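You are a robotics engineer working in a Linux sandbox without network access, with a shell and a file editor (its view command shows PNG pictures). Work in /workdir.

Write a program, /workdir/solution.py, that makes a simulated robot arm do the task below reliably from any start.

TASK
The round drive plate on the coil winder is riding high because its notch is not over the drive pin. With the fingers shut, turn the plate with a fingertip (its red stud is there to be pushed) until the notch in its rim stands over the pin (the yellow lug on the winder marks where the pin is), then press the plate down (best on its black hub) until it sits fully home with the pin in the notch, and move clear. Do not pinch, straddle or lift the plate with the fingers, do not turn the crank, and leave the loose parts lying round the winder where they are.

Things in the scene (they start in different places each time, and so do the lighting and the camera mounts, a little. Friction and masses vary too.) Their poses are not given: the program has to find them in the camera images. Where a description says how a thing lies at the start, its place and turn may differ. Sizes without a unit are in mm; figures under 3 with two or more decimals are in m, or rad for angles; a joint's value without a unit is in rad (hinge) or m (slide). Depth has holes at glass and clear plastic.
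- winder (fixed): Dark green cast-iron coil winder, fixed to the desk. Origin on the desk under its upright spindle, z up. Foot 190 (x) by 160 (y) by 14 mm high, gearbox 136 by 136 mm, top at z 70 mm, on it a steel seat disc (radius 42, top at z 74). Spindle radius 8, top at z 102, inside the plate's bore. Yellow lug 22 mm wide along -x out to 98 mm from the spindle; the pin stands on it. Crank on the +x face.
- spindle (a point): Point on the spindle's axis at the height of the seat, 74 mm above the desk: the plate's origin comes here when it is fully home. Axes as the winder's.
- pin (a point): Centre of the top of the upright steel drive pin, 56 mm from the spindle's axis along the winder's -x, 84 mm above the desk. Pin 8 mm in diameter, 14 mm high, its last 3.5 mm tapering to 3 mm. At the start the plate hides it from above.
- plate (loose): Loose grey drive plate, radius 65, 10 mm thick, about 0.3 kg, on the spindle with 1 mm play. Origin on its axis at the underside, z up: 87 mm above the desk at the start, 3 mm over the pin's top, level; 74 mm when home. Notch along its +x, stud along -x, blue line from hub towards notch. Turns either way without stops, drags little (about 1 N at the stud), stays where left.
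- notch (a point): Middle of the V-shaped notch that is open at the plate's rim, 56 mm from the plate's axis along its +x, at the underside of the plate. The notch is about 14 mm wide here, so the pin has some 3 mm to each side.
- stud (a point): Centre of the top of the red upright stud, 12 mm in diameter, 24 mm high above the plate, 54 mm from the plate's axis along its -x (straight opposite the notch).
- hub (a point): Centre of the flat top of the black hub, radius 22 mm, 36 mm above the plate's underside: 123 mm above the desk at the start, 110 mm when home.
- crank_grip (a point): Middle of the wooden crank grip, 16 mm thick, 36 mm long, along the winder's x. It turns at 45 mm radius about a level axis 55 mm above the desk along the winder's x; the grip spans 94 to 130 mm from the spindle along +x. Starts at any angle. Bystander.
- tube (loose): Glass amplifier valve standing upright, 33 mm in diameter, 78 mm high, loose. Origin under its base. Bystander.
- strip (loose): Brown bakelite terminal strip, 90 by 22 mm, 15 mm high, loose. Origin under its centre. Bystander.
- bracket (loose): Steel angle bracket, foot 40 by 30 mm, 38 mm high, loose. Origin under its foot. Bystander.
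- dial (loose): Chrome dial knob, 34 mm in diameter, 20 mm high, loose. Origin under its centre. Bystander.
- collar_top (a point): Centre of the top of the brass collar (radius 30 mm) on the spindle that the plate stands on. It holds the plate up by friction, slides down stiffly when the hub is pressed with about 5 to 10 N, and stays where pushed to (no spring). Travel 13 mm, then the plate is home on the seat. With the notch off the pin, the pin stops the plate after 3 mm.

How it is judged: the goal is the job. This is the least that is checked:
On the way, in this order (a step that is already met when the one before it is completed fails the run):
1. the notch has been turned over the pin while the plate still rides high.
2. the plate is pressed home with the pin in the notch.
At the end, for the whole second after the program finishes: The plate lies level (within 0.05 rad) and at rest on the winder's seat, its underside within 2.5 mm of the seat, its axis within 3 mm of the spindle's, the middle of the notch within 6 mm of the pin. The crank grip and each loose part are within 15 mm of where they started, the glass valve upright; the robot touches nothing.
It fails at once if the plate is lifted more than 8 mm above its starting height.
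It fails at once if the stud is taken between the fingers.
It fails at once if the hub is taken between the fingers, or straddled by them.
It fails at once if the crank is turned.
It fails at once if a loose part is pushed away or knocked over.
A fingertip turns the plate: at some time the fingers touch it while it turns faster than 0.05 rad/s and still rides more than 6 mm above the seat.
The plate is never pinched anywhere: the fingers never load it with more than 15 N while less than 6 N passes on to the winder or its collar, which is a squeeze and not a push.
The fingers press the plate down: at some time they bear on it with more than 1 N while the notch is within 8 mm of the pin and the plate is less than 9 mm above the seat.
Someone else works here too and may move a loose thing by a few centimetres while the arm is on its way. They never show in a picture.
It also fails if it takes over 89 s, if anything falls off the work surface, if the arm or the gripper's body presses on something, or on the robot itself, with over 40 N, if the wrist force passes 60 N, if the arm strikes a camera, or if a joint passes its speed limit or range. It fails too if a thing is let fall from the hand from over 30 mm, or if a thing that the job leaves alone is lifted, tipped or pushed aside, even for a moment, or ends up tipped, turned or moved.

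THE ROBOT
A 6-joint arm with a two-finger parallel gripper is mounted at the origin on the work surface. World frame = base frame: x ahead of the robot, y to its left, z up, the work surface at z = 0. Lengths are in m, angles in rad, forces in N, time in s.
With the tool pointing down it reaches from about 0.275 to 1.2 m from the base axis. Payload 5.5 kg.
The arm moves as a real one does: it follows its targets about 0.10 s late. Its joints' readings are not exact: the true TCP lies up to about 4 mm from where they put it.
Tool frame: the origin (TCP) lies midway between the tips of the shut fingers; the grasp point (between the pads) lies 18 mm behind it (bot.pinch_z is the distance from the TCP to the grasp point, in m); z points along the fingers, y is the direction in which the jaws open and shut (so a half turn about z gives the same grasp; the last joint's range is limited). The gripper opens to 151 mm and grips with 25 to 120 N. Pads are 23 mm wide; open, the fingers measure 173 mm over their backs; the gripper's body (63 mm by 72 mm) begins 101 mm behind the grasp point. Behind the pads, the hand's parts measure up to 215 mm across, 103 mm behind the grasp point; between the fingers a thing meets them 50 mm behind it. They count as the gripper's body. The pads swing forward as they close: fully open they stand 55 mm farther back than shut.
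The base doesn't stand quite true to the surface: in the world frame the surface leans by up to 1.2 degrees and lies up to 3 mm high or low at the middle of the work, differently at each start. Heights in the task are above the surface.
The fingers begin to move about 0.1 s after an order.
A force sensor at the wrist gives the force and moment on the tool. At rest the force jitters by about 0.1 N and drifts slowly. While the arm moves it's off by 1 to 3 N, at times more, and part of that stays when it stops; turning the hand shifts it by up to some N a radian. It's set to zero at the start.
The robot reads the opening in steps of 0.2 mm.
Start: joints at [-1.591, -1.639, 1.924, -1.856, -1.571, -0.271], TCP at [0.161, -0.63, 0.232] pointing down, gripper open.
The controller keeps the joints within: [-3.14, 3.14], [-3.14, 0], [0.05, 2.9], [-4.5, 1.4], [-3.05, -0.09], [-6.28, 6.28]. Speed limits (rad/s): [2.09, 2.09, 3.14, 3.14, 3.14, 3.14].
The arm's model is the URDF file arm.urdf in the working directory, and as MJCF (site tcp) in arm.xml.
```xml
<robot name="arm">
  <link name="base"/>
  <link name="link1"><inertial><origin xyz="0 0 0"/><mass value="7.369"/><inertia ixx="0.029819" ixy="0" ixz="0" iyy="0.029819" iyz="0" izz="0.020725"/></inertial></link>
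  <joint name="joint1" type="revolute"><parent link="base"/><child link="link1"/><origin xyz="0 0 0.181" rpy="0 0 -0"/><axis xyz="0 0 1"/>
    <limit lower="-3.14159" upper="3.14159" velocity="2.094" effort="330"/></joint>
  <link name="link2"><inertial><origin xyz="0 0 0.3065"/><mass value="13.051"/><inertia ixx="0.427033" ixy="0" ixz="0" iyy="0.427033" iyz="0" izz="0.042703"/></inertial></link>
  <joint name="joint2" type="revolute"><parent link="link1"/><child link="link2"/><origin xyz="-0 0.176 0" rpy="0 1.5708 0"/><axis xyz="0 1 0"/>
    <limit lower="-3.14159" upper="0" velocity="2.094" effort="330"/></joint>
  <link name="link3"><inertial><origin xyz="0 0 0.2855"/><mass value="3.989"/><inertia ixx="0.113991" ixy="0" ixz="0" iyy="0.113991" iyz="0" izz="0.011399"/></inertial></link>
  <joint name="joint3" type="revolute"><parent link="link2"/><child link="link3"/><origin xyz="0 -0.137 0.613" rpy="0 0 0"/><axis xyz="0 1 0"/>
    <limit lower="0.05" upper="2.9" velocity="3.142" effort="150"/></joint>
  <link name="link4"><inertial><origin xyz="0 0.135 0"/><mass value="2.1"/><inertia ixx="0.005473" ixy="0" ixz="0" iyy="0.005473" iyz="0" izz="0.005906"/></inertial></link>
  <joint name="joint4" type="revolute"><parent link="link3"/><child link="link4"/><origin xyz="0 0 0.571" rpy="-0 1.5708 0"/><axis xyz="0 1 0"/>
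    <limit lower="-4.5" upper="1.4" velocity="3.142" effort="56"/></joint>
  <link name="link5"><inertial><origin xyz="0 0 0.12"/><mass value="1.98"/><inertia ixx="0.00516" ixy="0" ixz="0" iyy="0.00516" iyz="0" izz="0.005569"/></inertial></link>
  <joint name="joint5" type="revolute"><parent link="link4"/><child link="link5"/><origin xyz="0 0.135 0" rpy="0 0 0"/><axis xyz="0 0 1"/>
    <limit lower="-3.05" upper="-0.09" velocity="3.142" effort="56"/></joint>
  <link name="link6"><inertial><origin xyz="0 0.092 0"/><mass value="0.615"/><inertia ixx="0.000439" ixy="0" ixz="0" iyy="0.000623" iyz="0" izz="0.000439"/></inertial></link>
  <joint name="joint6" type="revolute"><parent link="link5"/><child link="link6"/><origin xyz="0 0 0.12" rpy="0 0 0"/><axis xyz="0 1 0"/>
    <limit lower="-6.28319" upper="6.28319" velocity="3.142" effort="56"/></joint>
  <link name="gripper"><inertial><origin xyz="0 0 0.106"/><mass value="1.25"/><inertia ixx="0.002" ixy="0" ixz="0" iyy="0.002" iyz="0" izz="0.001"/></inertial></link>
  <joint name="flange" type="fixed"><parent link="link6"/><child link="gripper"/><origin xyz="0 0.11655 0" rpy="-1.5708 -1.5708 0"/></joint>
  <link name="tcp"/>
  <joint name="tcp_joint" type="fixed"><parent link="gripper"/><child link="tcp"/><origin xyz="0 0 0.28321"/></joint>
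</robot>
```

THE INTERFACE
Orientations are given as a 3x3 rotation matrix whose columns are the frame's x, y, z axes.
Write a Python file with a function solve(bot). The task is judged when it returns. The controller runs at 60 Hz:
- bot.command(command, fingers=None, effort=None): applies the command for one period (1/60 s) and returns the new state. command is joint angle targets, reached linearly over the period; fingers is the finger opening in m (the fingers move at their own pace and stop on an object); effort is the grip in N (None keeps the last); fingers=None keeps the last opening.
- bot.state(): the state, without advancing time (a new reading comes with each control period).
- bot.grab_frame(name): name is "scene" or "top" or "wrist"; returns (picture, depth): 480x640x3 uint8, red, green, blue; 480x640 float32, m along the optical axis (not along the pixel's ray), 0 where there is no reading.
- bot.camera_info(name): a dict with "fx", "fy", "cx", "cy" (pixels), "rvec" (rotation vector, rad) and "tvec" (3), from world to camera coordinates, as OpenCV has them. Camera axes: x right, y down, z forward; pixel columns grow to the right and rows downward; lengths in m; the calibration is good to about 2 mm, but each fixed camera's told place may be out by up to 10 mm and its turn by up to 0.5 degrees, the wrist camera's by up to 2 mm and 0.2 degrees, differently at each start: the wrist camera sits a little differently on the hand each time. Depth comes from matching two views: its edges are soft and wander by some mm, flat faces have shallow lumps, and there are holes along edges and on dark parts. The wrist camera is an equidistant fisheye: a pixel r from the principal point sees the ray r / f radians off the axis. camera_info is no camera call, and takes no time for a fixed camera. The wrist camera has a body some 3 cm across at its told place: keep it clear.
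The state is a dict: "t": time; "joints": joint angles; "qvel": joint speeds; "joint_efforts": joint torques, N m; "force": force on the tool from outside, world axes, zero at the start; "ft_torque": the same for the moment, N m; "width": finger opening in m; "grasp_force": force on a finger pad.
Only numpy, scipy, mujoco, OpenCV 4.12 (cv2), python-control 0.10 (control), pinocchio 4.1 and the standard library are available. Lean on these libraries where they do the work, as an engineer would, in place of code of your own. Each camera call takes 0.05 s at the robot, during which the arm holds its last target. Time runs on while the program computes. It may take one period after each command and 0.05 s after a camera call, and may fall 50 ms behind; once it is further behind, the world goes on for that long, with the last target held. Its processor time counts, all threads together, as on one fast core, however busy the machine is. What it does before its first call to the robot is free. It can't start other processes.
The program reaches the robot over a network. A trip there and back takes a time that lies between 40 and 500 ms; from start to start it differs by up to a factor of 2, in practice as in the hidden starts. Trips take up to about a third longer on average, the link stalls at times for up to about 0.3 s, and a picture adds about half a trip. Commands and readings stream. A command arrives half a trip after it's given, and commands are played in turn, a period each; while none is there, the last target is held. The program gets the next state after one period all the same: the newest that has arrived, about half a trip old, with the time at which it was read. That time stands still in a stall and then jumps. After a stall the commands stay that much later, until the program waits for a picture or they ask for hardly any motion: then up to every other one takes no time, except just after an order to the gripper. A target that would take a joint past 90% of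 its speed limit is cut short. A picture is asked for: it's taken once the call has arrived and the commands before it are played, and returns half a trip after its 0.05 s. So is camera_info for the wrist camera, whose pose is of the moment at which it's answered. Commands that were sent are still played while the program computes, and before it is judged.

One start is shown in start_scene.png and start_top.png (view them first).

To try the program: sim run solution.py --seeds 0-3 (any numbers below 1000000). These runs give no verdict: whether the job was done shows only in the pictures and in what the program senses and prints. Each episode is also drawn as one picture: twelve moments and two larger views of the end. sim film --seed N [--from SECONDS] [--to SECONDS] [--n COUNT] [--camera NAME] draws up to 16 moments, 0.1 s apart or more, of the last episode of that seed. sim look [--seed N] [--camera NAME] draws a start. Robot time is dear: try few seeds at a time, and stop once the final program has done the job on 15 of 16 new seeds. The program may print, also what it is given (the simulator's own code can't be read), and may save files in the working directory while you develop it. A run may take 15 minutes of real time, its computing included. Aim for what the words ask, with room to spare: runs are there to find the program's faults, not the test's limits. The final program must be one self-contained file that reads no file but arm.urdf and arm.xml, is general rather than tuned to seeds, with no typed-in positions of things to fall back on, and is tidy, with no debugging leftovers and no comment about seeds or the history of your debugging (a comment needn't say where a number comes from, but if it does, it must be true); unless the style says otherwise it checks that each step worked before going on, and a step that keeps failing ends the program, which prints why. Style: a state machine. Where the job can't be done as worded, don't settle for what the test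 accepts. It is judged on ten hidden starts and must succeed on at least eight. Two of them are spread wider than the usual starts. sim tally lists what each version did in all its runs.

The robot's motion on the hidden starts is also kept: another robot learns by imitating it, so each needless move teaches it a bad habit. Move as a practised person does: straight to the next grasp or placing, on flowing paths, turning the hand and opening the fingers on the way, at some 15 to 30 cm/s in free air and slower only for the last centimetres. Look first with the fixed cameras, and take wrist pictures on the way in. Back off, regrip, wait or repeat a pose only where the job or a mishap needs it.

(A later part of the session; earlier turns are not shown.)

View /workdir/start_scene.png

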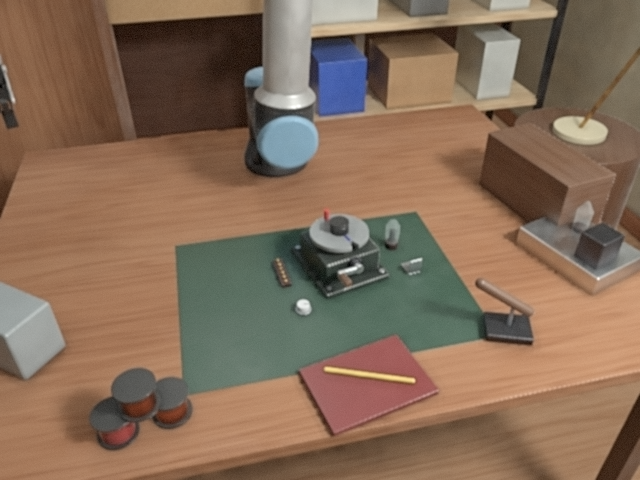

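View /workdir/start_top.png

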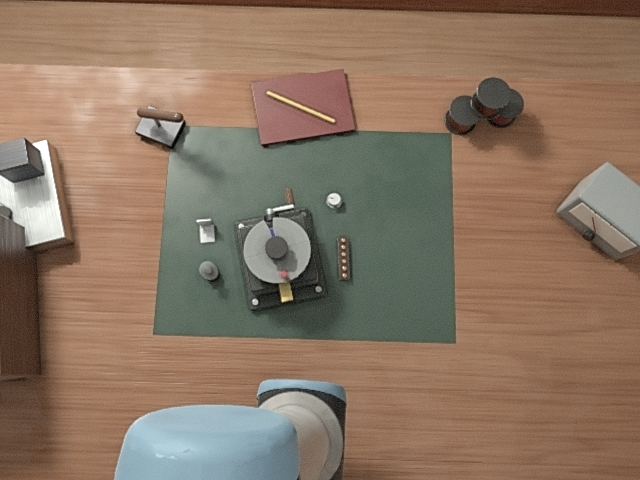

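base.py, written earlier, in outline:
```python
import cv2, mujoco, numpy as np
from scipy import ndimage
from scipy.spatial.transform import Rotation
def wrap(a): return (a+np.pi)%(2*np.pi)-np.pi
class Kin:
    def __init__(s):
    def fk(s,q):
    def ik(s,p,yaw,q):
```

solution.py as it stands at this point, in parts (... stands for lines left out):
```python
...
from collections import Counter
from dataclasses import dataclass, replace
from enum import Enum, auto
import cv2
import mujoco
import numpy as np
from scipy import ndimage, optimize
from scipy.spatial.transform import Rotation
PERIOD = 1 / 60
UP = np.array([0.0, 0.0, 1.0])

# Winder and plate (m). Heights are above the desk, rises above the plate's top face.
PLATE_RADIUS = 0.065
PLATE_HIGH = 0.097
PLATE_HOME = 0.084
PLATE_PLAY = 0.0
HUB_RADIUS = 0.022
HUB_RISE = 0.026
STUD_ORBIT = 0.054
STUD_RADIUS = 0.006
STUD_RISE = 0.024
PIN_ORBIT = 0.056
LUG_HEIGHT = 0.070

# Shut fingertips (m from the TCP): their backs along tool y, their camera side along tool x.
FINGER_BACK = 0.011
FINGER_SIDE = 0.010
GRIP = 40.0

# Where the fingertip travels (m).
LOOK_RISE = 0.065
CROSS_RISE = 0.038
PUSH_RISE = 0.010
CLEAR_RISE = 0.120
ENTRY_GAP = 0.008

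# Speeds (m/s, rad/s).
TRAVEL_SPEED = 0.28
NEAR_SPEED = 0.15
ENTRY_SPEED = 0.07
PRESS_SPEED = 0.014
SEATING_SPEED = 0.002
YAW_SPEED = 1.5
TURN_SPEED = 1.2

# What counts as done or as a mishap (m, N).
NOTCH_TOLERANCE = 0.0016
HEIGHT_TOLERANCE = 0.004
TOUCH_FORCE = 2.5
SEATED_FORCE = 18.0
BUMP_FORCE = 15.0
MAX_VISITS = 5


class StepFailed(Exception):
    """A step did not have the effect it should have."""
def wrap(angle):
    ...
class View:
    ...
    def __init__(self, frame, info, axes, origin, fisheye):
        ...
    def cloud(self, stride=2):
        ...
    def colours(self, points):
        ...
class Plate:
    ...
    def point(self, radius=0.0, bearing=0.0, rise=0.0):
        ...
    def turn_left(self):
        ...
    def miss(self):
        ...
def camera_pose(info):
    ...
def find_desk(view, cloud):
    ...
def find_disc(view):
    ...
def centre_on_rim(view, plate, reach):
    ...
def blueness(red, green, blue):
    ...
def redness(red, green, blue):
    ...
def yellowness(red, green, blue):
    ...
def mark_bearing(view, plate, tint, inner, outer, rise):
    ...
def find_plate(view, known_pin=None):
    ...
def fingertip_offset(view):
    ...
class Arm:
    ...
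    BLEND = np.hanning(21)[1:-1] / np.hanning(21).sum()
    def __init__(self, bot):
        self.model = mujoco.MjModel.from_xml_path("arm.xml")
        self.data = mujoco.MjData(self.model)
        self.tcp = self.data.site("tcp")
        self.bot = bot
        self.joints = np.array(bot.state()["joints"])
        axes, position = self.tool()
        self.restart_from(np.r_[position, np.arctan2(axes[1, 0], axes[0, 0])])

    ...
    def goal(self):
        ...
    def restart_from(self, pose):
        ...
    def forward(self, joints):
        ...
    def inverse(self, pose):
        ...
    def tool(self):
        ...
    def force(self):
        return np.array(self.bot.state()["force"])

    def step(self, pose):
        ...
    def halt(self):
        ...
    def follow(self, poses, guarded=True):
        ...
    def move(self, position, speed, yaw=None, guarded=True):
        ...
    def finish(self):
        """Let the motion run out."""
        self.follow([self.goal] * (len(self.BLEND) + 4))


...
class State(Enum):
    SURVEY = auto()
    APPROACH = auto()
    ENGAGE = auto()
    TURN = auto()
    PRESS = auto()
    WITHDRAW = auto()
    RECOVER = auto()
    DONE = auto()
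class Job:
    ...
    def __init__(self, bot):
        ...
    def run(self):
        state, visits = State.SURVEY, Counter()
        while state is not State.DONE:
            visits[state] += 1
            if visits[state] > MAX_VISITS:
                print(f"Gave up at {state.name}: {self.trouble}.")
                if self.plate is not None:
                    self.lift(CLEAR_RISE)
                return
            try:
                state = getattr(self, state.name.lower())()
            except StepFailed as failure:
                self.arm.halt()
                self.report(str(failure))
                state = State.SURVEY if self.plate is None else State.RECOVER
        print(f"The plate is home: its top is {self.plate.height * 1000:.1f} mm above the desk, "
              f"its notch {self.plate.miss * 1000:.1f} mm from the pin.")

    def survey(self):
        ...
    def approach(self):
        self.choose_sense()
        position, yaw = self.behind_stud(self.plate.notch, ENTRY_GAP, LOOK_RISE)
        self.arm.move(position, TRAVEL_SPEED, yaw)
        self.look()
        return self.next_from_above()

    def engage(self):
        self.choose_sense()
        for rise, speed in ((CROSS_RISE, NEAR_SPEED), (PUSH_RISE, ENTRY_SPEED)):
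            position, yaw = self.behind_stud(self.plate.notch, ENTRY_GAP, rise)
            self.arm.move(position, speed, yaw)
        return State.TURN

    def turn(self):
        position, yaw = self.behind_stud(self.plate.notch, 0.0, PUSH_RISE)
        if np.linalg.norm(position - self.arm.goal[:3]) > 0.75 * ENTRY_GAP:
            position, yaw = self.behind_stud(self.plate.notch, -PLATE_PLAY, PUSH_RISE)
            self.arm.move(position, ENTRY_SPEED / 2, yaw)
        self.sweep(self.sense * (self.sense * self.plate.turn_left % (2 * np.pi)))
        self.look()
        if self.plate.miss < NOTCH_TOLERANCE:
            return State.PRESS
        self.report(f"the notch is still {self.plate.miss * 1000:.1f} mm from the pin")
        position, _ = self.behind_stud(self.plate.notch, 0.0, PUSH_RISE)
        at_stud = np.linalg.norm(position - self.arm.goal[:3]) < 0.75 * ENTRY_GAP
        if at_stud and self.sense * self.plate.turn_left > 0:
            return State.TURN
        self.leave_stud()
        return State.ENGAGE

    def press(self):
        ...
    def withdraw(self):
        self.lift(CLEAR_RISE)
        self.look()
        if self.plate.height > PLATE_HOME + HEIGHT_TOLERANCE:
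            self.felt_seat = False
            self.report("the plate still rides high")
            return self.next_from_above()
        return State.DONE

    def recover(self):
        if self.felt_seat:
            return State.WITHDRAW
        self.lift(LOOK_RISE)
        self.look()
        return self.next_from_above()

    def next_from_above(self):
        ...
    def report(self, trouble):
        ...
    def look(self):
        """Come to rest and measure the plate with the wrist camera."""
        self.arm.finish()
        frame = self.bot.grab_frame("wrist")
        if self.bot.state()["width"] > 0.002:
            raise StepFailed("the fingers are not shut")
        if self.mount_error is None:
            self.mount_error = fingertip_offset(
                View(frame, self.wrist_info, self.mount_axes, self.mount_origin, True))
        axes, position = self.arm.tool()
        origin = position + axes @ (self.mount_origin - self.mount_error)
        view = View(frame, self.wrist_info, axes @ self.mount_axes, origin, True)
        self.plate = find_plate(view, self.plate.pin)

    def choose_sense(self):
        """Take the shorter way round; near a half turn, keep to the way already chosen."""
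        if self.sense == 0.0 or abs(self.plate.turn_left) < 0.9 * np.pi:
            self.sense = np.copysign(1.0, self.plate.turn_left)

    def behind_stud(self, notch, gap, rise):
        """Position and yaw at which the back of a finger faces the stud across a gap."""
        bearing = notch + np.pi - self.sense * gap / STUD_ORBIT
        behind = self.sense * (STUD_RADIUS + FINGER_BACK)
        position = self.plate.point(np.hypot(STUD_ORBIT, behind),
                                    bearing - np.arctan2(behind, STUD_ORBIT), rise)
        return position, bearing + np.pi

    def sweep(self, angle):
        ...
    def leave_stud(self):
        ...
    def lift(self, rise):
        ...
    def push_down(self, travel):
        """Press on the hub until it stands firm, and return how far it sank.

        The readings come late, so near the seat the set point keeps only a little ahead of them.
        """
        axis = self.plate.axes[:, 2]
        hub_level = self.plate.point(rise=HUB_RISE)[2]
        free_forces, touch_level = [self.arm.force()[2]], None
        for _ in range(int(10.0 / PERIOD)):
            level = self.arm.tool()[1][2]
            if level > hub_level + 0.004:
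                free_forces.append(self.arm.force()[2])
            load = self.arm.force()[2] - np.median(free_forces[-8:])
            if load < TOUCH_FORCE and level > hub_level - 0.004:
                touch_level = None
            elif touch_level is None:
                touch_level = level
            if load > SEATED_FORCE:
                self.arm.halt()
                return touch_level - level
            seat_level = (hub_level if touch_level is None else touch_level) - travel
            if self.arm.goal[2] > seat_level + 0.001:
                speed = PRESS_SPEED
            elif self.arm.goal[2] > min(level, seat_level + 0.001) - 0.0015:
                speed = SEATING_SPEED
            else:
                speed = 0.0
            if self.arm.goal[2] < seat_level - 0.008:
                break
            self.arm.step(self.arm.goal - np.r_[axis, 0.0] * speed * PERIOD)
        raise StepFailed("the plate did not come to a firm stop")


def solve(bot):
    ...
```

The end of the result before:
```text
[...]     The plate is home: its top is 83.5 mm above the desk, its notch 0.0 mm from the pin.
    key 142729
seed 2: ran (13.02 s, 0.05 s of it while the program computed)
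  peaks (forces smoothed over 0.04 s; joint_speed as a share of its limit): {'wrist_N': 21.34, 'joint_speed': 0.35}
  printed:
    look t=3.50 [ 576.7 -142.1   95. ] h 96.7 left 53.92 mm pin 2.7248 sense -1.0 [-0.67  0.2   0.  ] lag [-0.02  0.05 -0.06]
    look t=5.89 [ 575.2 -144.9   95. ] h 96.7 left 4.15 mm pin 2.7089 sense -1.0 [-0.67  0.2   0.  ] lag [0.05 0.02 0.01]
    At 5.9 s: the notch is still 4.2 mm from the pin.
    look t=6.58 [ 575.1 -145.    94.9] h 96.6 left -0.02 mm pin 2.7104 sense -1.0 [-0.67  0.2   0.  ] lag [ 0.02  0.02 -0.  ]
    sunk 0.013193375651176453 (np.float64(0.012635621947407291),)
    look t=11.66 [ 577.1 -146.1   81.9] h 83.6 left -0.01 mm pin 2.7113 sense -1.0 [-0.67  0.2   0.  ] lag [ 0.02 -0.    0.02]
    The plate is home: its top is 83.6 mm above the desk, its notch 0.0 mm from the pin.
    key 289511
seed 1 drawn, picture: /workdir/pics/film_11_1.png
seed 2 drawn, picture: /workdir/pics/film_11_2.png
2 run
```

```bash
cd /workdir; cat > v2.py <<'E'
import sys,pickle,numpy as np,cv2
from base import Kin
K=Kin();rows=[]
np.set_printoptions(precision=2,suppress=True,linewidth=160)
for k in sys.argv[2:]:
    log,fr,info=pickle.load(open(f'data/r_{k}.pkl','rb'));L=np.array(log)
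    w=[cv2.resize(f[1][0][0:300,190:430,::-1],None,fx=2,fy=2,interpolation=cv2.INTER_CUBIC) for f in fr if f[0]=='wrist']
    rows.append(np.hstack((w+[w[0]*0]*4)[:4]))
    if sys.argv[1]!='0':
      print(k,[f[3] for f in fr])
      for i in range(fr[1][3],len(L),int(sys.argv[1])):
        print(i,'%.2f'%L[i,0],K.fk(L[i,1:7])[0]*1e3,K.fk(L[i,7:13])[0]*1e3,L[i,13:16],'%.1f'%(L[i,16]*1e3))
cv2.imwrite('a.png',np.vstack(rows))
E
python3 v2.py 6 142729 289511
```

View /workdir/a.png

View /workdir/pics/film_11_1.png

```text
142729 [0, 175, 385, 410, 695]
175 3.48 [441.93  14.22 166.44] [441.92  14.27 166.43] [0.05 0.84 0.14] 0.0
181 3.59 [442.36  13.59 164.95] [441.94  14.24 166.46] [ 0.05  0.84 -0.  ] 0.0
187 3.69 [444.59  10.22 157.06] [441.96  14.17 166.4 ] [-0.12  0.67  0.19] 0.0
193 3.79 [447.95   5.14 144.69] [442.6   13.4  164.78] [0.   1.54 1.05] -0.0
199 3.88 [449.81   2.29 134.53] [444.59  10.62 158.52] [-0.04  0.96  1.15] 0.0
205 3.98 [450.01   1.89 127.1 ] [447.49   6.06 147.07] [-0.06  0.82 -0.32] 0.0
211 4.08 [449.95   1.88 120.1 ] [449.35   2.93 136.43] [ 0.5   0.33 -0.57] 0.0
217 4.19 [449.81   2.08 113.58] [449.88   1.99 127.79] [ 0.01  0.18 -0.09] 0.0
223 4.29 [449.16   3.63 110.09] [449.95   1.9  120.75] [0.25 0.9  0.19] 0.0
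229 4.38 [448.     6.56 109.61] [449.76   2.15 114.8 ] [ 0.28  0.81 -0.13] 0.0
235 4.49 [446.64  10.49 109.61] [449.04   3.65 110.58] [ 0.42  0.73 -0.36] 0.0
241 4.59 [445.27  16.25 109.61] [447.98   6.39 109.62] [0.21 0.13 0.18] 0.0
247 4.68 [444.43  22.9  109.61] [446.84   9.86 109.58] [ 0.57 -0.07 -0.31] 0.0
253 4.78 [444.39  29.64 109.6 ] [445.55  15.22 109.61] [ 0.26 -0.28 -0.39] -0.0
259 4.88 [445.15  36.33 109.58] [444.63  21.69 109.61] [ 0.17 -0.16 -0.08] -0.0
265 4.98 [446.7   42.88 109.55] [444.43  28.4  109.58] [-0.69 -0.79  0.8 ] -0.0
271 5.08 [449.02  49.2  109.52] [445.04  35.1  109.52] [-0.59  0.79 -0.04] -0.0
277 5.19 [452.08  55.2  109.48] [446.57  42.21 109.51] [ 0.02 -0.09  0.48] -0.0
283 5.28 [455.83  60.79 109.44] [448.58  48.06 109.48] [-0.62 -0.24 -0.81] -0.0
289 5.39 [460.22  65.9  109.4 ] [451.78  54.59 109.45] [-0.83 -0.04 -0.95] -0.0
295 5.49 [465.18  70.45 109.35] [455.45  60.21 109.41] [-0.08  0.35 -0.29] -0.0
301 5.59 [470.65  74.38 109.29] [459.76  65.38 109.36] [-0.33  0.97 -0.32] -0.0
307 5.69 [476.55  77.62 109.24] [464.67  69.97 109.32] [-0.68  0.1  -0.48] -0.0
313 5.78 [482.8   80.14 109.18] [469.62  73.64 109.27] [-0.25  0.59 -0.57] -0.0
319 5.88 [489.3   81.9  109.12] [475.44  77.01 109.22] [-0.69  0.69 -0.29] -0.0
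325 5.99 [495.96  82.87 109.06] [482.14  79.85 109.16] [-1.46 -0.08  0.09] -0.0
331 6.08 [502.69  83.05 109.01] [488.08  81.58 109.13] [0.28 0.07 0.46] -0.0
337 6.18 [509.39  82.42 108.95] [494.68  82.7  109.04] [-0.42  0.66  0.08] -0.0
343 6.29 [515.98  81.   108.9 ] [501.97  83.02 108.99] [-0.08  0.61 -0.1 ] -0.0
349 6.38 [522.34  78.8  108.85] [508.12  82.55 108.93] [-0.9   0.85 -0.24] -0.0
355 6.47 [528.4   75.86 108.8 ] [514.19  81.35 108.89] [ 0.3   0.38 -0.72] -0.0
361 6.59 [534.06  72.22 108.76] [521.66  79.   108.82] [-0.59  0.46 -0.26] -0.0
367 6.68 [538.95  68.28 108.72] [527.26  76.4  108.78] [-1.23 -0.16 -0.37] -0.0
373 6.79 [541.43  65.99 108.71] [533.42  72.57 108.72] [-0.61  0.62 -1.01] -0.0
379 6.88 [541.76  65.67 108.7 ] [537.97  69.08 108.75] [ 0.13  0.33 -0.45] -0.0
385 7.22 [541.76  65.67 108.7 ] [541.75  65.7  108.7 ] [-0.63  0.65  0.28] -0.0
391 7.33 [542.07  65.34 108.7 ] [541.76  65.69 108.7 ] [-0.51  0.3   0.15] -0.0
397 7.42 [542.85  64.51 108.7 ] [541.77  65.68 108.69] [-0.96  0.35  0.08] -0.0
403 7.53 [543.15  64.19 108.7 ] [542.06  65.37 108.69] [-1.07  0.58  0.06] -0.0
409 7.62 [543.16  64.18 108.7 ] [542.67  64.72 108.68] [-0.81  0.63 -0.29] -0.0
415 7.95 [543.12  64.33 109.66] [543.14  64.2  108.7 ] [-0.29  0.46  0.22] -0.0
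421 8.05 [542.89  65.36 116.6 ] [543.14  64.23 108.72] [-0.27  0.72  0.02] -0.0
427 8.14 [541.79  66.4  128.58] [542.92  64.44 109.8 ] [-0.09  0.23 -0.56] -0.0
433 8.25 [536.44  62.11 135.56] [542.58  65.41 116.43] [-1.03  0.26 -1.26] -0.0
439 8.35 [526.87  52.34 136.59] [541.61  65.87 127.12] [-0.19  1.09  0.61] 0.0
445 8.44 [516.64  41.7  136.67] [537.53  62.52 134.29] [0.29 1.43 0.94] 0.0
451 8.55 [507.54  32.25 135.96] [527.88  53.1  136.51] [-0.44  0.96  0.39] 0.0
457 8.65 [503.35  27.91 132.47] [517.72  42.72 136.68] [-0.77  0.1  -0.  ] 0.0
463 8.74 [502.94  27.5  129.06] [509.48  34.11 136.07] [-0.98 -0.89  0.24] -0.0
469 8.85 [502.93  27.49 127.44] [504.2   28.66 132.86] [-0.98 -0.69  0.33] -0.0
475 8.94 [502.92  27.49 126.04] [503.04  27.64 129.73] [-0.95 -0.04 -0.46] 0.0
481 9.05 [502.91  27.49 124.64] [502.88  27.49 127.6 ] [-0.14  0.17 -0.18] 0.0
487 9.13 [502.9   27.49 123.24] [502.9   27.49 126.4 ] [-0.51  0.07  0.2 ] 0.0
493 9.24 [502.89  27.48 121.84] [502.94  27.46 124.94] [-1.49  0.5   4.22] 0.0
499 9.34 [502.88  27.48 120.44] [503.08  27.43 123.75] [-2.58  0.71  5.34] 0.0
505 9.44 [502.87  27.48 119.04] [503.04  27.45 122.34] [-2.61  0.69  5.38] 0.0
511 9.54 [502.87  27.48 117.64] [503.05  27.43 120.96] [-2.28  0.94  5.3 ] 0.0
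517 9.64 [502.86  27.48 116.24] [503.04  27.43 119.56] [-2.34  0.63  5.4 ] 0.0
523 9.74 [502.85  27.47 114.85] [503.03  27.43 118.16] [-2.24  0.74  5.98] 0.0
529 9.85 [502.84  27.47 113.74] [503.02  27.42 116.64] [-2.75  0.68  5.53] 0.0
535 9.94 [502.84  27.47 113.25] [503.01  27.44 115.36] [-2.71  0.72  5.04] 0.0
541 10.05 [502.84  27.47 113.04] [502.99  27.42 114.14] [-2.1   0.8   5.25] 0.0
547 10.14 [502.84  27.47 112.84] [502.97  27.43 113.58] [-2.12  0.36  5.15] 0.0
553 10.24 [502.84  27.47 112.64] [502.99  27.44 113.33] [-2.16  0.57  5.21] 0.0
559 10.34 [502.83  27.47 112.44] [502.98  27.42 113.12] [-2.1   0.6   5.02] 0.0
565 10.44 [502.83  27.47 112.24] [502.99  27.41 112.92] [-2.12  0.53  5.39] 0.0
571 10.54 [502.83  27.47 112.04] [502.97  27.43 112.71] [-2.35  0.56  5.16] 0.0
577 10.64 [502.83  27.47 111.84] [502.97  27.42 112.51] [-2.24  0.44  5.11] 0.0
583 10.74 [502.83  27.47 111.64] [502.96  27.43 112.31] [-2.05  0.58  5.2 ] 0.0
589 10.85 [502.83  27.47 111.44] [502.95  27.43 112.09] [-2.64  0.9   6.04] 0.0
595 10.95 [502.83  27.47 111.24] [503.05  27.41 112.03] [-3.9   1.52 10.03] 0.0
601 11.04 [502.83  27.47 111.04] [503.15  27.4  112.01] [-5.34  1.8  13.15] 0.0
607 11.14 [502.82  27.47 110.84] [503.26  27.38 111.99] [-6.94  2.66 17.07] 0.0
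613 11.24 [502.82  27.47 111.38] [503.31  27.37 111.92] [-9.23  3.38 21.1 ] 0.0
619 11.34 [502.82  27.47 117.38] [503.37  27.38 111.9 ] [-11.15   3.74  24.79] 0.0
625 11.45 [502.82  27.47 130.45] [503.17  27.5  112.28] [-0.02 -0.33 -0.85] 0.0
631 11.55 [502.82  27.47 145.16] [502.5   27.57 117.14] [-0.5  0.1 -1. ] 0.0
637 11.65 [502.82  27.47 159.89] [502.59  27.53 129.11] [-0.51 -0.45 -0.43] 0.0
643 11.75 [502.82  27.47 174.61] [502.81  27.48 143.66] [-0.33  0.1   0.05] 0.0
649 11.84 [502.82  27.47 189.33] [502.88  27.45 157.19] [-0.57 -0.36  0.86] -0.0
655 11.94 [502.82  27.47 203.94] [502.88  27.45 171.92] [-0.14 -0.28  0.31] 0.0
661 12.05 [502.82  27.47 215.15] [502.88  27.46 187.9 ] [ 0.07  0.04 -0.  ] 0.0
667 12.15 [502.82  27.47 218.66] [502.92  27.44 202.38] [-0.32  0.3   0.04] 0.0
673 12.24 [502.82  27.47 218.78] [503.11  27.39 213.05] [-0.49  0.36  1.91] 0.0
679 12.35 [502.82  27.47 218.78] [503.14  27.38 218.29] [-0.13 -0.15  0.67] 0.0
685 12.44 [502.82  27.47 218.78] [502.97  27.41 218.84] [-0.3  -0.05  0.37] 0.0
691 12.55 [502.82  27.47 218.78] [502.86  27.46 218.8 ] [-0.48  0.15  0.24] 0.0
289511 [0, 174, 302, 329, 618]
174 3.52 [608.81 -94.01 171.52] [608.81 -93.97 171.51] [ 0.41 -0.16  0.09] -0.0
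180 3.62 [608.73 -94.05 169.94] [608.8  -94.   171.51] [ 0.08 -0.25  0.28] 0.0
186 3.73 [608.31 -94.26 161.58] [608.83 -94.02 171.53] [-0.07 -0.32  0.57] 0.0
192 3.83 [607.62 -94.61 148.09] [608.87 -94.16 170.37] [-0.02 -0.14  1.39] 0.0
198 3.92 [607.09 -94.87 135.75] [608.8  -94.37 164.82] [-0.13  0.13  1.72] 0.0
204 4.02 [606.98 -94.88 127.27] [608.1 -94.6 152.9] [ 0.01 -0.13 -0.48] 0.0
210 4.12 [607.04 -94.8  120.49] [607.26 -94.77 139.96] [-0.61 -0.68 -0.16] 0.0
216 4.22 [607.12 -94.71 113.79] [606.89 -94.83 129.42] [-0.02  0.08 -0.4 ] 0.0
222 4.33 [607.63 -94.98 108.2 ] [606.96 -94.76 122.22] [ 0.51 -0.36 -0.23] 0.0
228 4.42 [609.48 -96.32 106.06] [607.11 -94.71 115.57] [-0.64 -0.2   0.07] 0.0
234 4.52 [612.19 -98.39 105.93] [607.36 -94.83 110.04] [-0.88  0.05  0.24] 0.0
240 4.62 [ 615.71 -101.49  105.93] [608.63 -95.78 106.64] [-0.11 -0.37  0.03] 0.0
246 4.72 [ 619.98 -106.1   105.91] [611.4  -97.83 105.91] [ 0.19 -0.05  0.18] 0.0
252 4.83 [ 623.93 -111.46  105.88] [ 614.73 -100.64  105.89] [-0.32  0.99 -0.4 ] -0.0
258 4.91 [ 627.22 -117.24  105.83] [ 618.12 -104.06  105.89] [-0.59  0.03 -0.65] -0.0
264 5.03 [ 629.81 -123.37  105.78] [ 622.85 -110.    105.85] [-0.28 -0.07 -0.92] -0.0
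270 5.12 [ 631.65 -129.76  105.71] [ 626.31 -115.66  105.8 ] [-0.05 -0.54 -0.71] -0.0
276 5.22 [ 632.74 -136.33  105.63] [ 629.08 -121.72  105.75] [ 0.03  0.29 -0.93] -0.0
282 5.32 [ 633.06 -142.85  105.55] [ 631.01 -127.5   105.7 ] [ 0.34  0.6  -1.21] -0.0
288 5.42 [ 632.92 -147.39  105.49] [ 632.45 -134.54  105.64] [-0.09  0.95 -0.36] -0.0
294 5.52 [ 632.84 -148.51  105.47] [ 632.97 -140.55  105.57] [-0.75 -0.03  0.19] -0.0
300 5.62 [ 632.83 -148.53  105.47] [ 633.02 -145.82  105.52] [ 0.04 -0.55  0.14] -0.0
306 5.97 [ 632.81 -148.77  105.47] [ 632.86 -148.51  105.47] [ 0.03 -0.03  0.14] -0.0
312 6.08 [ 632.64 -150.66  105.44] [ 632.88 -148.54  105.5 ] [ 0.25 -0.07  0.31] -0.0
318 6.17 [ 632.44 -152.55  105.41] [ 632.87 -148.71  105.49] [0.28 0.36 0.09] -0.0
324 6.28 [ 632.42 -152.79  105.41] [ 632.72 -150.31  105.47] [ 0.35 -0.49 -0.36] -0.0
330 6.62 [ 632.42 -152.79  105.44] [ 632.45 -152.78  105.42] [-0.09 -0.01  0.04] -0.0
336 6.72 [ 632.31 -152.43  107.82] [ 632.44 -152.77  105.41] [-0.06  0.22 -0.11] -0.0
342 6.82 [ 631.86 -150.97  117.38] [ 632.45 -152.77  105.46] [ 0.09  0.29 -0.4 ] -0.0
348 6.92 [ 628.86 -149.1   128.79] [ 632.16 -152.38  107.11] [-0.22 -0.34 -0.89] -0.0
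354 7.03 [ 618.62 -147.89  133.16] [ 631.65 -151.18  114.97] [ 0.22  0.3  -1.22] 0.0
360 7.12 [ 604.14 -147.09  133.25] [ 629.92 -149.85  124.93] [1.61 0.07 1.06] 0.0
366 7.22 [ 589.51 -146.32  133.03] [ 621.51 -148.44  132.15] [ 0.82 -0.07  0.91] 0.0
372 7.33 [ 578.3  -145.71  131.48] [ 608.06 -147.44  133.35] [-0.59  0.07  0.07] 0.0
378 7.41 [ 574.83 -145.48  127.65] [ 595.83 -146.72  133.21] [-0.56 -0.62  0.15] 0.0
384 7.53 [ 574.75 -145.43  124.83] [ 581.41 -145.9   131.96] [-0.9   0.01  1.11] -0.0
390 7.62 [ 574.77 -145.41  123.34] [ 575.93 -145.55  128.78] [-1.11 -0.19 -0.  ] -0.0
396 7.72 [ 574.79 -145.39  121.94] [ 574.81 -145.41  125.77] [-0.2  -0.16 -0.77] 0.0
402 7.83 [ 574.81 -145.38  120.54] [ 574.72 -145.4   123.74] [-0.53 -0.12 -0.07] -0.0
408 7.92 [ 574.82 -145.36  119.14] [ 574.83 -145.4   122.37] [-1.75  0.77  4.62] 0.0
414 8.01 [ 574.84 -145.34  117.74] [ 574.94 -145.44  121.38] [-1.82  0.97  5.13] 0.0
420 8.12 [ 574.86 -145.32  116.34] [ 574.95 -145.39  119.75] [-1.74  1.32  5.34] 0.0
426 8.22 [ 574.88 -145.3   114.94] [ 574.98 -145.37  118.48] [-2.01  1.09  4.82] 0.0
432 8.32 [ 574.89 -145.28  113.54] [ 574.99 -145.35  117.07] [-1.87  1.23  4.68] 0.0
438 8.42 [ 574.91 -145.26  112.15] [ 575.02 -145.33  115.65] [-1.69  1.01  4.73] 0.0
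444 8.53 [ 574.93 -145.25  111.04] [ 575.02 -145.31  114.14] [-1.55  0.97  4.6 ] 0.0
450 8.62 [ 574.93 -145.24  110.55] [ 575.02 -145.3   112.87] [-2.15  0.71  4.43] 0.0
456 8.72 [ 574.93 -145.24  110.34] [ 575.03 -145.28  111.57] [-1.5   0.84  4.11] 0.0
462 8.82 [ 574.94 -145.23  110.14] [ 575.04 -145.26  110.93] [-1.48  0.6   4.3 ] 0.0
468 8.92 [ 574.94 -145.23  109.94] [ 575.04 -145.27  110.63] [-1.81  0.65  4.4 ] 0.0
474 9.03 [ 574.94 -145.23  109.74] [ 575.03 -145.27  110.41] [-1.97  0.8   4.41] 0.0
480 9.12 [ 574.94 -145.23  109.54] [ 575.06 -145.28  110.23] [-1.54  0.88  4.73] 0.0
486 9.22 [ 574.95 -145.22  109.34] [ 575.06 -145.26  110.04] [-1.75  0.89  4.29] 0.0
492 9.32 [ 574.95 -145.22  109.14] [ 575.06 -145.27  109.83] [-1.57  0.67  4.41] 0.0
498 9.42 [ 574.95 -145.22  108.94] [ 575.08 -145.27  109.65] [-2.09  0.71  4.4 ] 0.0
504 9.52 [ 574.95 -145.21  108.74] [ 575.16 -145.32  109.54] [-2.38  0.95  7.18] 0.0
510 9.62 [ 574.96 -145.21  108.54] [ 575.27 -145.36  109.49] [-2.78  1.18  9.16] 0.0
516 9.72 [ 574.96 -145.21  108.34] [ 575.4  -145.44  109.42] [-3.23  1.27 11.55] 0.0
522 9.82 [ 574.96 -145.21  108.14] [ 575.52 -145.51  109.41] [-3.87  1.78 13.58] 0.0
528 9.92 [ 574.96 -145.2   107.97] [ 575.63 -145.61  109.4 ] [-4.2   1.6  16.12] 0.0
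534 10.01 [ 574.97 -145.2   107.94] [ 575.75 -145.67  109.37] [-4.66  2.08 18.37] 0.0
540 10.12 [ 574.97 -145.2   110.47] [ 575.89 -145.73  109.34] [-4.92  2.16 20.19] 0.0
546 10.22 [ 574.97 -145.2   120.63] [ 575.92 -145.77  109.36] [-4.51  1.98 19.15] 0.0
552 10.32 [ 574.97 -145.2   135.28] [ 575.32 -145.43  110.1 ] [-0.13 -0.17 -2.08] 0.0
558 10.42 [ 574.97 -145.2   150.2 ] [ 574.63 -144.99  116.8 ] [-0.67 -0.2  -1.15] 0.0
564 10.53 [ 574.97 -145.2   165.13] [ 574.81 -145.13  131.27] [-0.13  0.18 -0.6 ] -0.0
570 10.62 [ 574.97 -145.2   180.06] [ 574.96 -145.2   144.93] [ 0.15  0.13 -0.41] 0.0
576 10.72 [ 574.97 -145.2   194.98] [ 575.01 -145.21  159.93] [ 0.09  0.7  -0.06] 0.0
582 10.82 [ 574.97 -145.2   208.23] [ 575.01 -145.22  174.87] [-0.24 -0.78  0.09] -0.0
588 10.91 [ 574.97 -145.2   214.31] [ 575.02 -145.24  188.55] [-0.22 -0.55  0.33] -0.0
594 11.02 [ 574.97 -145.2   214.89] [ 575.13 -145.3   203.79] [-0.56 -0.12  1.18] 0.0
600 11.12 [ 574.97 -145.2   214.89] [ 575.31 -145.38  212.99] [-0.36  0.04  1.63] 0.0
606 11.22 [ 574.97 -145.2   214.89] [ 575.16 -145.31  214.9 ] [-0.08 -0.21  0.3 ] 0.0
612 11.32 [ 574.97 -145.2   214.89] [ 575.01 -145.23  214.94] [-0.31  0.03  0.23] -0.0
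```

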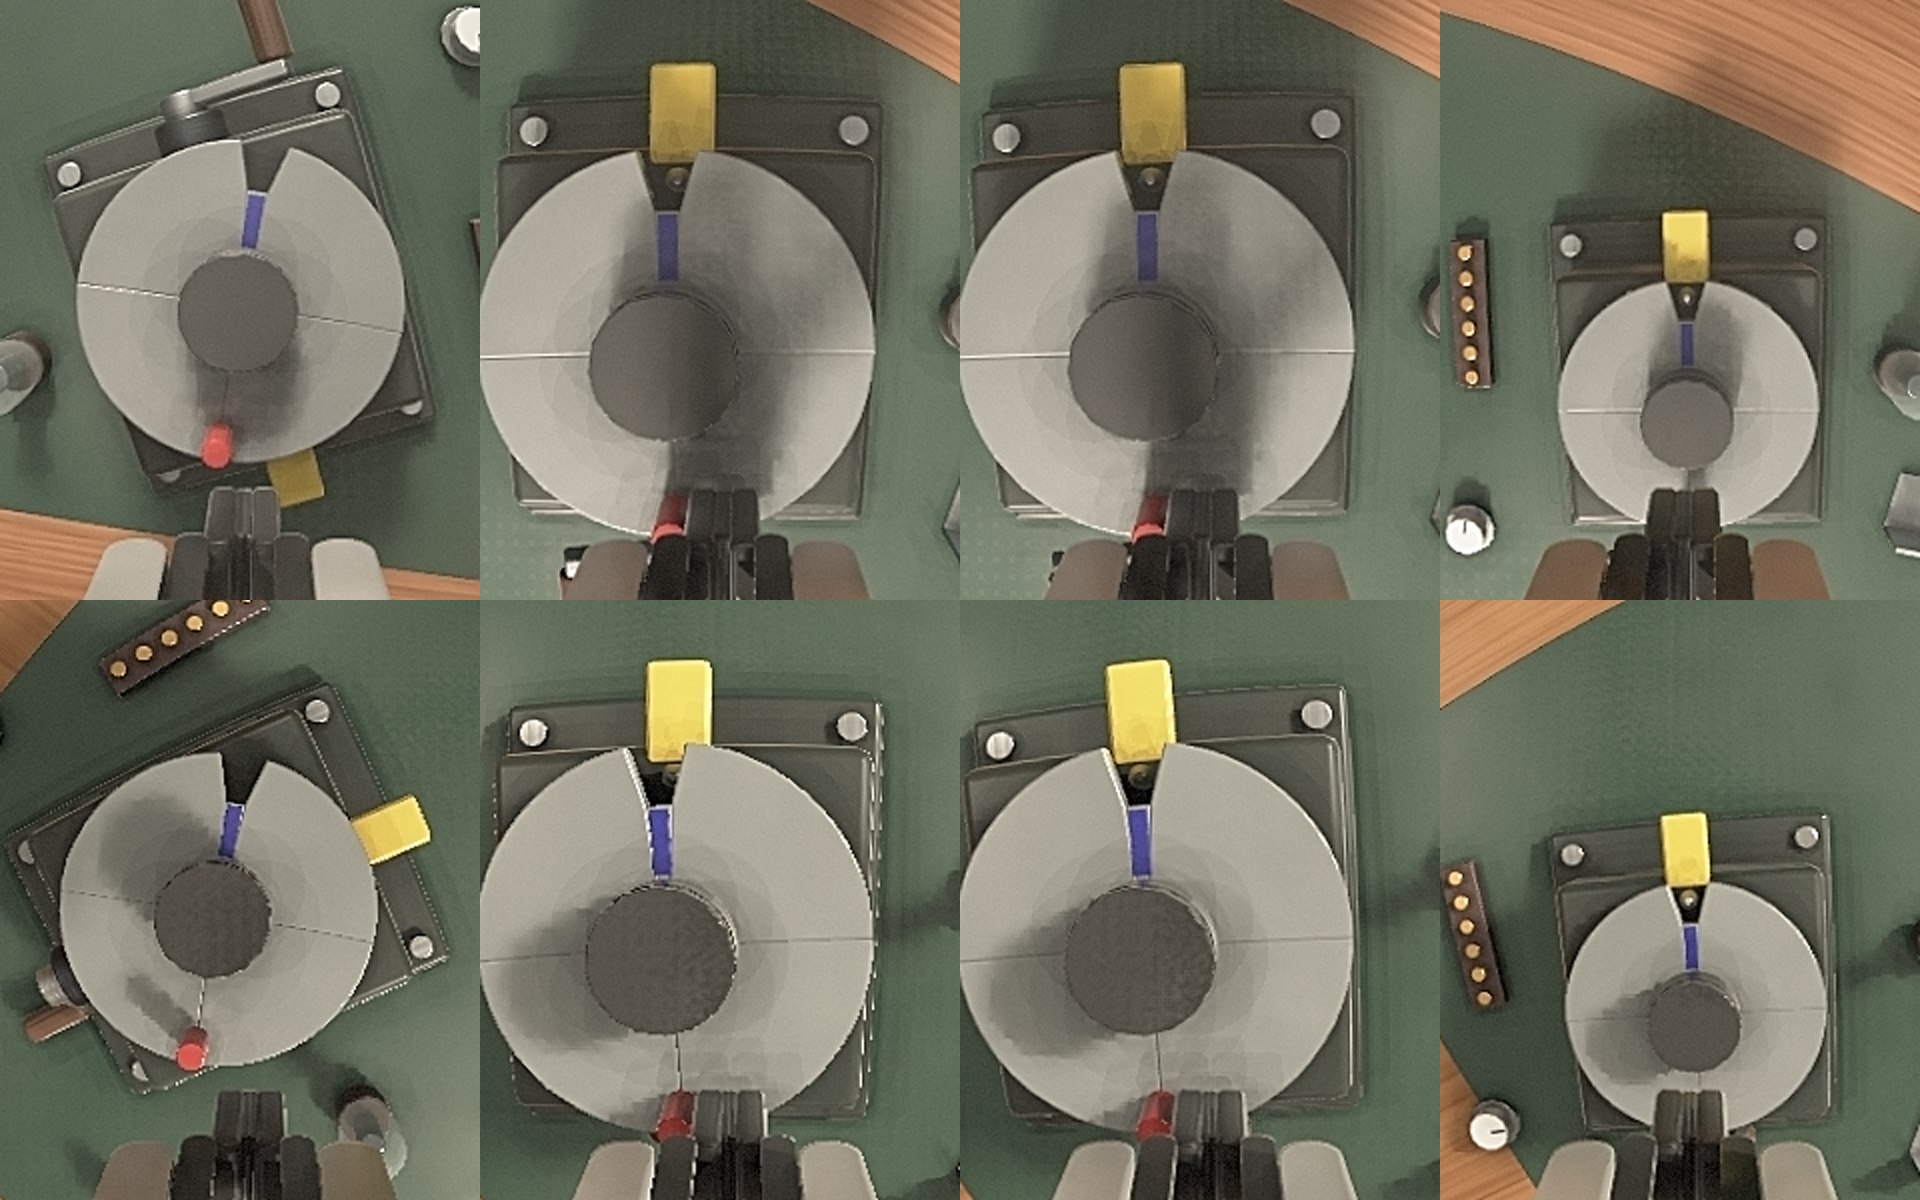

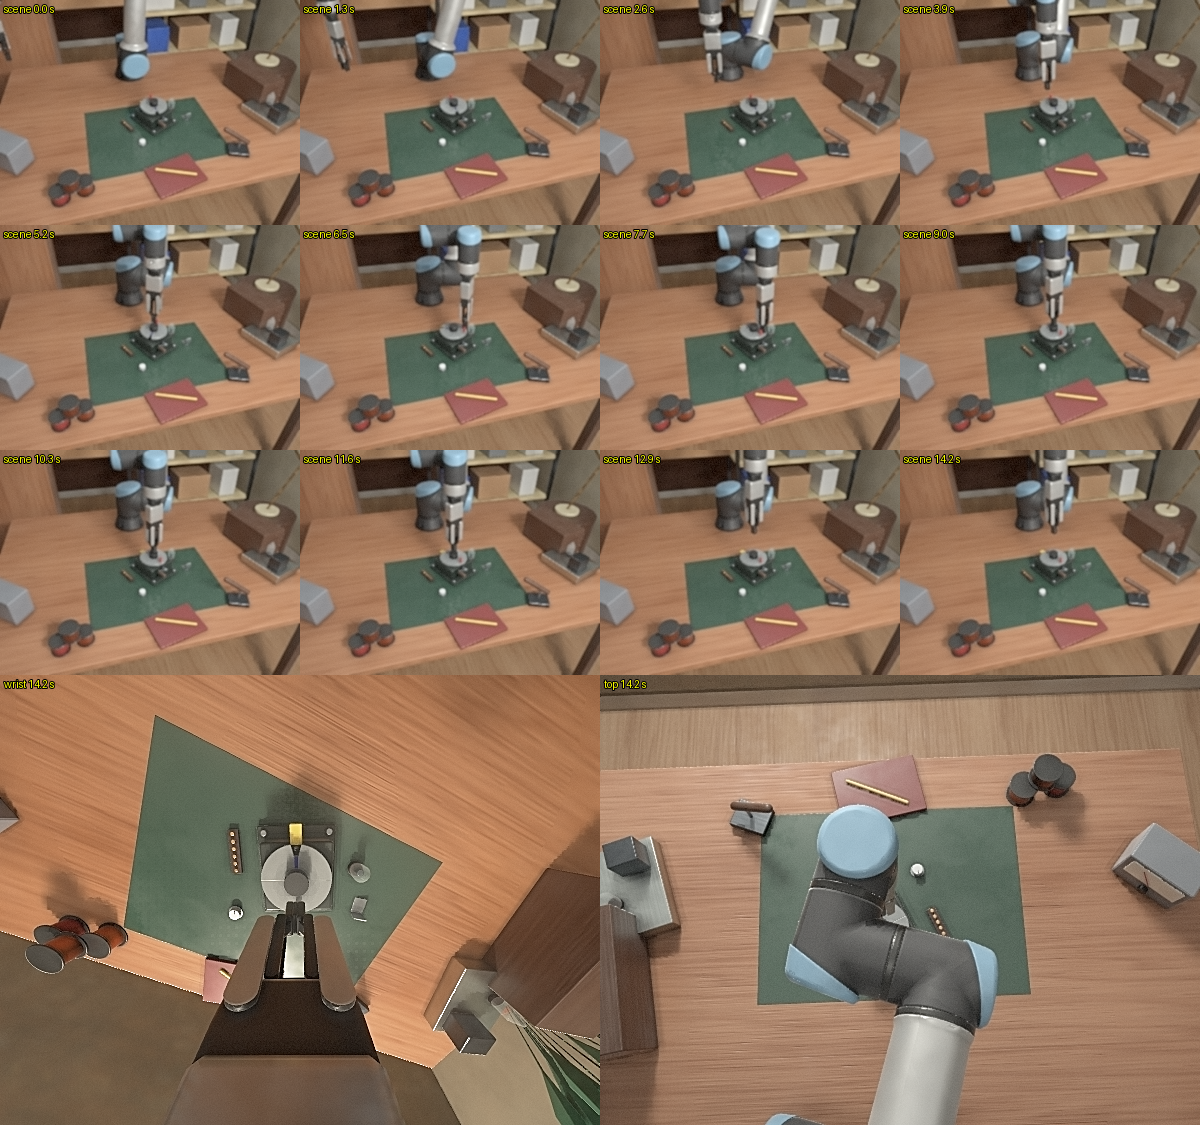

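```bash
cd /workdir; cat > ed.py <<'E'
s=open('solution.py').read()
def r(a,b):
    global s
    assert s.count(a)==1,a
    s=s.replace(a,b)
r("PLATE_PLAY = 0.0\n","")
r("""LOOK_RISE = 0.065
""","""LOOK_RISE = 0.070
""")
r("CLEAR_RISE = 0.120\nENTRY_GAP = 0.008\n","""CLEAR_RISE = 0.110
LOOK_SHIFT = 0.022  # towards the lug, so that the fingers do not hide it
ENTRY_GAP = 0.008  # between finger and stud on the way down
SLACK = 0.0025  # of the stud's travel, lost to the play in the plate's bore
""")
r("PRESS_SPEED = 0.014\nSEATING_SPEED = 0.002\n","PRESS_SPEED = 0.010\nSEATING_SPEED = 0.003\nCREEP_SPEED = 0.001\n")
r("TURN_SPEED = 1.2","TURN_SPEED = 1.4")
r("NOTCH_TOLERANCE = 0.0016","NOTCH_TOLERANCE = 0.0015")
r("""        self.arm.move(position, TRAVEL_SPEED, yaw)
""","""        position += self.plate.point(LOOK_SHIFT, self.plate.pin) - self.plate.centre
        self.arm.move(position, TRAVEL_SPEED, yaw)
""")
r("""        for rise, speed in ((CROSS_RISE, NEAR_SPEED), (PUSH_RISE, ENTRY_SPEED)):
            position, yaw = self.behind_stud(self.plate.notch, ENTRY_GAP, rise)
""","""        slack = SLACK if self.plate.miss > 4 * SLACK else 0.0
        for gap, rise, speed in ((ENTRY_GAP, CROSS_RISE, NEAR_SPEED),
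                                 (ENTRY_GAP, PUSH_RISE, ENTRY_SPEED),
                                 (-slack, PUSH_RISE, CONTACT_SPEED)):
            position, yaw = self.behind_stud(self.plate.notch, gap, rise)
""")
r("ENTRY_SPEED = 0.07\n","ENTRY_SPEED = 0.07\nCONTACT_SPEED = 0.04\n")
r("""        position, yaw = self.behind_stud(self.plate.notch, 0.0, PUSH_RISE)
        if np.linalg.norm(position - self.arm.goal[:3]) > 0.75 * ENTRY_GAP:
            position, yaw = self.behind_stud(self.plate.notch, -PLATE_PLAY, PUSH_RISE)
            self.arm.move(position, ENTRY_SPEED / 2, yaw)
""","")
s=s.replace("self.behind_stud(self.plate.notch, ","self.behind_stud(")
r("def behind_stud(self, notch, gap, rise)","def behind_stud(self, gap, rise)")
r("bearing = notch + np.pi - self","bearing = self.plate.notch + np.pi - self")
r("""        self.lift(LOOK_RISE)
""","""        self.lift(CLEAR_RISE)
""")
r("""        return np.array(self.bot.state()["force"])
""","""        return self.bot.state()["force"] - self.force_zero
""")
r("""        axes, position = self.tool()
        self.restart""","""        self.force_zero = np.zeros(3)
        axes, position = self.tool()
        self.restart""")
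r('''        """Let the motion run out."""
        self.follow([self.goal] * (len(self.BLEND) + 4))
''','''        """Let the motion run out, see that the fingers are shut, and zero the force reading."""
        self.follow([self.goal] * (len(self.BLEND) + 2))
        for _ in range(int(2.0 / PERIOD)):
            if self.bot.state()["width"] < 0.001:
                self.force_zero += self.force()
                return
            self.step(self.goal)
        raise StepFailed("the fingers do not shut")
''')
r("""        if self.bot.state()["width"] > 0.002:
            raise StepFailed("the fingers are not shut")
""","")
a=s.index("        free_forces, touch_level =");b=s.index("            if self.arm.goal[2] < seat_level - 0.008")
s=s[:a]+'''        free_forces, touch_level = [self.arm.force()[2]], hub_level
        for _ in range(int(15.0 / PERIOD)):
            level = self.arm.tool()[1][2]
            if level > hub_level + HEIGHT_TOLERANCE:
                free_forces.append(self.arm.force()[2])
            load = self.arm.force()[2] - np.median(free_forces[-20:])
            if load < TOUCH_FORCE and level > hub_level - HEIGHT_TOLERANCE:
                touch_level = min(level, hub_level + HEIGHT_TOLERANCE)
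            if load > SEATED_FORCE:
                self.arm.halt()
                return touch_level - level
            seat_level = touch_level - travel
            if self.arm.goal[2] > seat_level + 0.0005:
                speed = PRESS_SPEED
            elif self.arm.goal[2] > min(level, seat_level) - 0.0014:
                speed = SEATING_SPEED
            else:
                speed = CREEP_SPEED
'''+s[b:]
r("TOUCH_FORCE = 2.5","TOUCH_FORCE = 2.0")
r("SEATED_FORCE = 18.0","SEATED_FORCE = 16.0")
open('solution.py','w').write(s)
E
python3 ed.py; cat solution.py rec.txt > dev.py; sim run dev.py --seeds 6-11
```

```text
seed 6: ran (13.42 s, 0.11 s of it while the program computed)
  peaks (forces smoothed over 0.04 s; joint_speed as a share of its limit): {'wrist_N': 18.95, 'joint_speed': 0.48}
  printed:
    look t=3.40 [578.5 -78.5 100.5] h 96.7 left 129.22 mm pin 3.0119 sense -1.0 [ 0.49 -0.1   0.  ] lag [-0.06  0.04 -0.03]
    look t=6.58 [578.9 -81.6 100.3] h 96.7 left 1.96 mm pin 2.9873 sense -1.0 [ 0.49 -0.1   0.  ] lag [ 0.03  0.03 -0.  ]
    At 6.6 s: the notch is still 2.0 mm from the pin.
    look t=7.15 [578.9 -81.8 100.3] h 96.8 left -0.26 mm pin 2.9919 sense -1.0 [ 0.49 -0.1   0.  ] lag [0.02 0.02 0.02]
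    sunk 0.013295868480941275 (np.float64(0.012763303836548376),)
    look t=12.03 [580.7 -82.9  87.3] h 83.8 left -0.31 mm pin 2.9926 sense -1.0 [ 0.49 -0.1   0.  ] lag [ 0.   -0.01  0.  ]
    The plate is home: its top is 83.8 mm above the desk, its notch 0.3 mm from the pin.
    key 448625
seed 7: ran (12.02 s, 0.05 s of it while the program computed)
  peaks (forces smoothed over 0.04 s; joint_speed as a share of its limit): {'wrist_N': 29.3, 'joint_speed': 0.43}
  printed:
    look t=3.42 [563.7  32.7  99.2] h 96.9 left 87.43 mm pin 2.8580 sense 1.0 [ 0.05 -1.4   0.  ] lag [-0.03  0.05 -0.05]
    look t=6.07 [565.4  34.6  99.3] h 96.9 left 0.10 mm pin 2.8777 sense 1.0 [ 0.05 -1.4   0.  ] lag [-0.05 -0.02 -0.03]
    sunk 0.013272917123696215 (np.float64(0.012911122600457861),)
    look t=10.68 [566.8  34.2  86. ] h 83.9 left -0.27 mm pin 2.8690 sense 1.0 [ 0.05 -1.4   0.  ] lag [ 0.01 -0.01  0.  ]
    The plate is home: its top is 83.9 mm above the desk, its notch 0.3 mm from the pin.
    key 611465
seed 8: ran (13.47 s, 0.1 s of it while the program computed)
  peaks (forces smoothed over 0.04 s; joint_speed as a share of its limit): {'wrist_N': 22.12, 'joint_speed': 0.49}
  printed:
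    look t=3.91 [508.8 147.6  97.4] h 96.7 left 141.08 mm pin -2.8588 sense -1.0 [ 0.73 -1.7   0.  ] lag [-0.06  0.03  0.  ]
    look t=7.28 [511.  146.9  97.3] h 96.8 left 1.01 mm pin -2.8822 sense -1.0 [ 0.73 -1.7   0.  ] lag [ 0.01  0.02 -0.01]
    sunk 0.013222710290145712 (np.float64(0.0127897858235093),)
    look t=12.08 [513.3 146.7  84.3] h 83.8 left 0.43 mm pin -2.8740 sense -1.0 [ 0.73 -1.7   0.  ] lag [0.01 0.   0.  ]
    The plate is home: its top is 83.8 mm above the desk, its notch 0.4 mm from the pin.
    key 156263
seed 9: ran (12.73 s, 0.05 s of it while the program computed)
  peaks (forces smoothed over 0.04 s; joint_speed as a share of its limit): {'wrist_N': 24.36, 'joint_speed': 0.5}
  printed:
    look t=3.57 [607.1  51.6  97.4] h 95.8 left 60.76 mm pin -2.8883 sense 1.0 [1.47 0.3  0.  ] lag [-0.05  0.02 -0.04]
    look t=5.82 [605.9  53.7  97.2] h 96.2 left 1.81 mm pin -2.8557 sense 1.0 [1.47 0.3  0.  ] lag [-0.04 -0.03 -0.03]
    At 5.8 s: the notch is still 1.8 mm from the pin.
    look t=6.38 [605.9  53.9  97.2] h 96.2 left 0.27 mm pin -2.8572 sense 1.0 [1.47 0.3  0.  ] lag [-0.02 -0.05  0.  ]
    sunk 0.013292136216946249 (np.float64(0.01215337612356597),)
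    look t=11.39 [606.6  53.   84.7] h 83.3 left -0.27 mm pin -2.8639 sense 1.0 [1.47 0.3  0.  ] lag [-0.    0.01 -0.01]
    The plate is home: its top is 83.3 mm above the desk, its notch 0.3 mm from the pin.
    key 78710
seed 10: ran (11.7 s, 0.05 s of it while the program computed)
  peaks (forces smoothed over 0.04 s; joint_speed as a share of its limit): {'wrist_N': 28.31, 'joint_speed': 0.42}
  printed:
    look t=2.98 [ 516.7 -131.5   98.1] h 96.5 left 81.68 mm pin 2.7843 sense 1.0 [-0.35 -2.3   0.  ] lag [-0.03  0.04 -0.02]
    look t=5.56 [ 519.  -130.6   98.1] h 96.4 left -0.23 mm pin 2.7987 sense 1.0 [-0.35 -2.3   0.  ] lag [-0.01 -0.01  0.  ]
    sunk 0.013351732600360877 (np.float64(0.012442408436892996),)
    look t=10.34 [ 519.6 -131.6   85.4] h 83.5 left -0.74 mm pin 2.7874 sense 1.0 [-0.35 -2.3   0.  ] lag [ 0.   -0.    0.02]
    The plate is home: its top is 83.5 mm above the desk, its notch 0.7 mm from the pin.
    key 433726
seed 11: ran (13.13 s, 0.05 s of it while the program computed)
  peaks (forces smoothed over 0.04 s; joint_speed as a share of its limit): {'wrist_N': 19.21, 'joint_speed': 0.41}
  printed:
    look t=3.94 [588.4  93.2  94.3] h 96.4 left 74.27 mm pin 2.6636 sense -1.0 [-1.03  0.2   0.  ] lag [-0.04 -0.01 -0.04]
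    look t=6.43 [587.3  88.8  94.2] h 96.4 left 3.49 mm pin 2.6455 sense -1.0 [-1.03  0.2   0.  ] lag [0.06 0.02 0.04]
    At 6.4 s: the notch is still 3.5 mm from the pin.
    look t=7.00 [587.3  88.6  94.2] h 96.4 left 0.14 mm pin 2.6455 sense -1.0 [-1.03  0.2   0.  ] lag [0.04 0.03 0.02]
    sunk 0.01331802441156138 (np.float64(0.01242051731013842),)
    look t=11.80 [589.3  88.3  81.7] h 83.5 left -0.79 mm pin 2.6568 sense -1.0 [-1.03  0.2   0.  ] lag [-0.    0.   -0.01]
    The plate is home: its top is 83.5 mm above the desk, its notch 0.8 mm from the pin.
    key 359352
seed 6 drawn, picture: /workdir/pics/film_17_6.png
seed 7 drawn, picture: /workdir/pics/film_17_7.png
seed 8 drawn, picture: /workdir/pics/film_17_8.png
seed 9 drawn, picture: /workdir/pics/film_17_9.png
seed 10 drawn, picture: /workdir/pics/film_17_10.png
seed 11 drawn, picture: /workdir/pics/film_17_11.png
6 run
```

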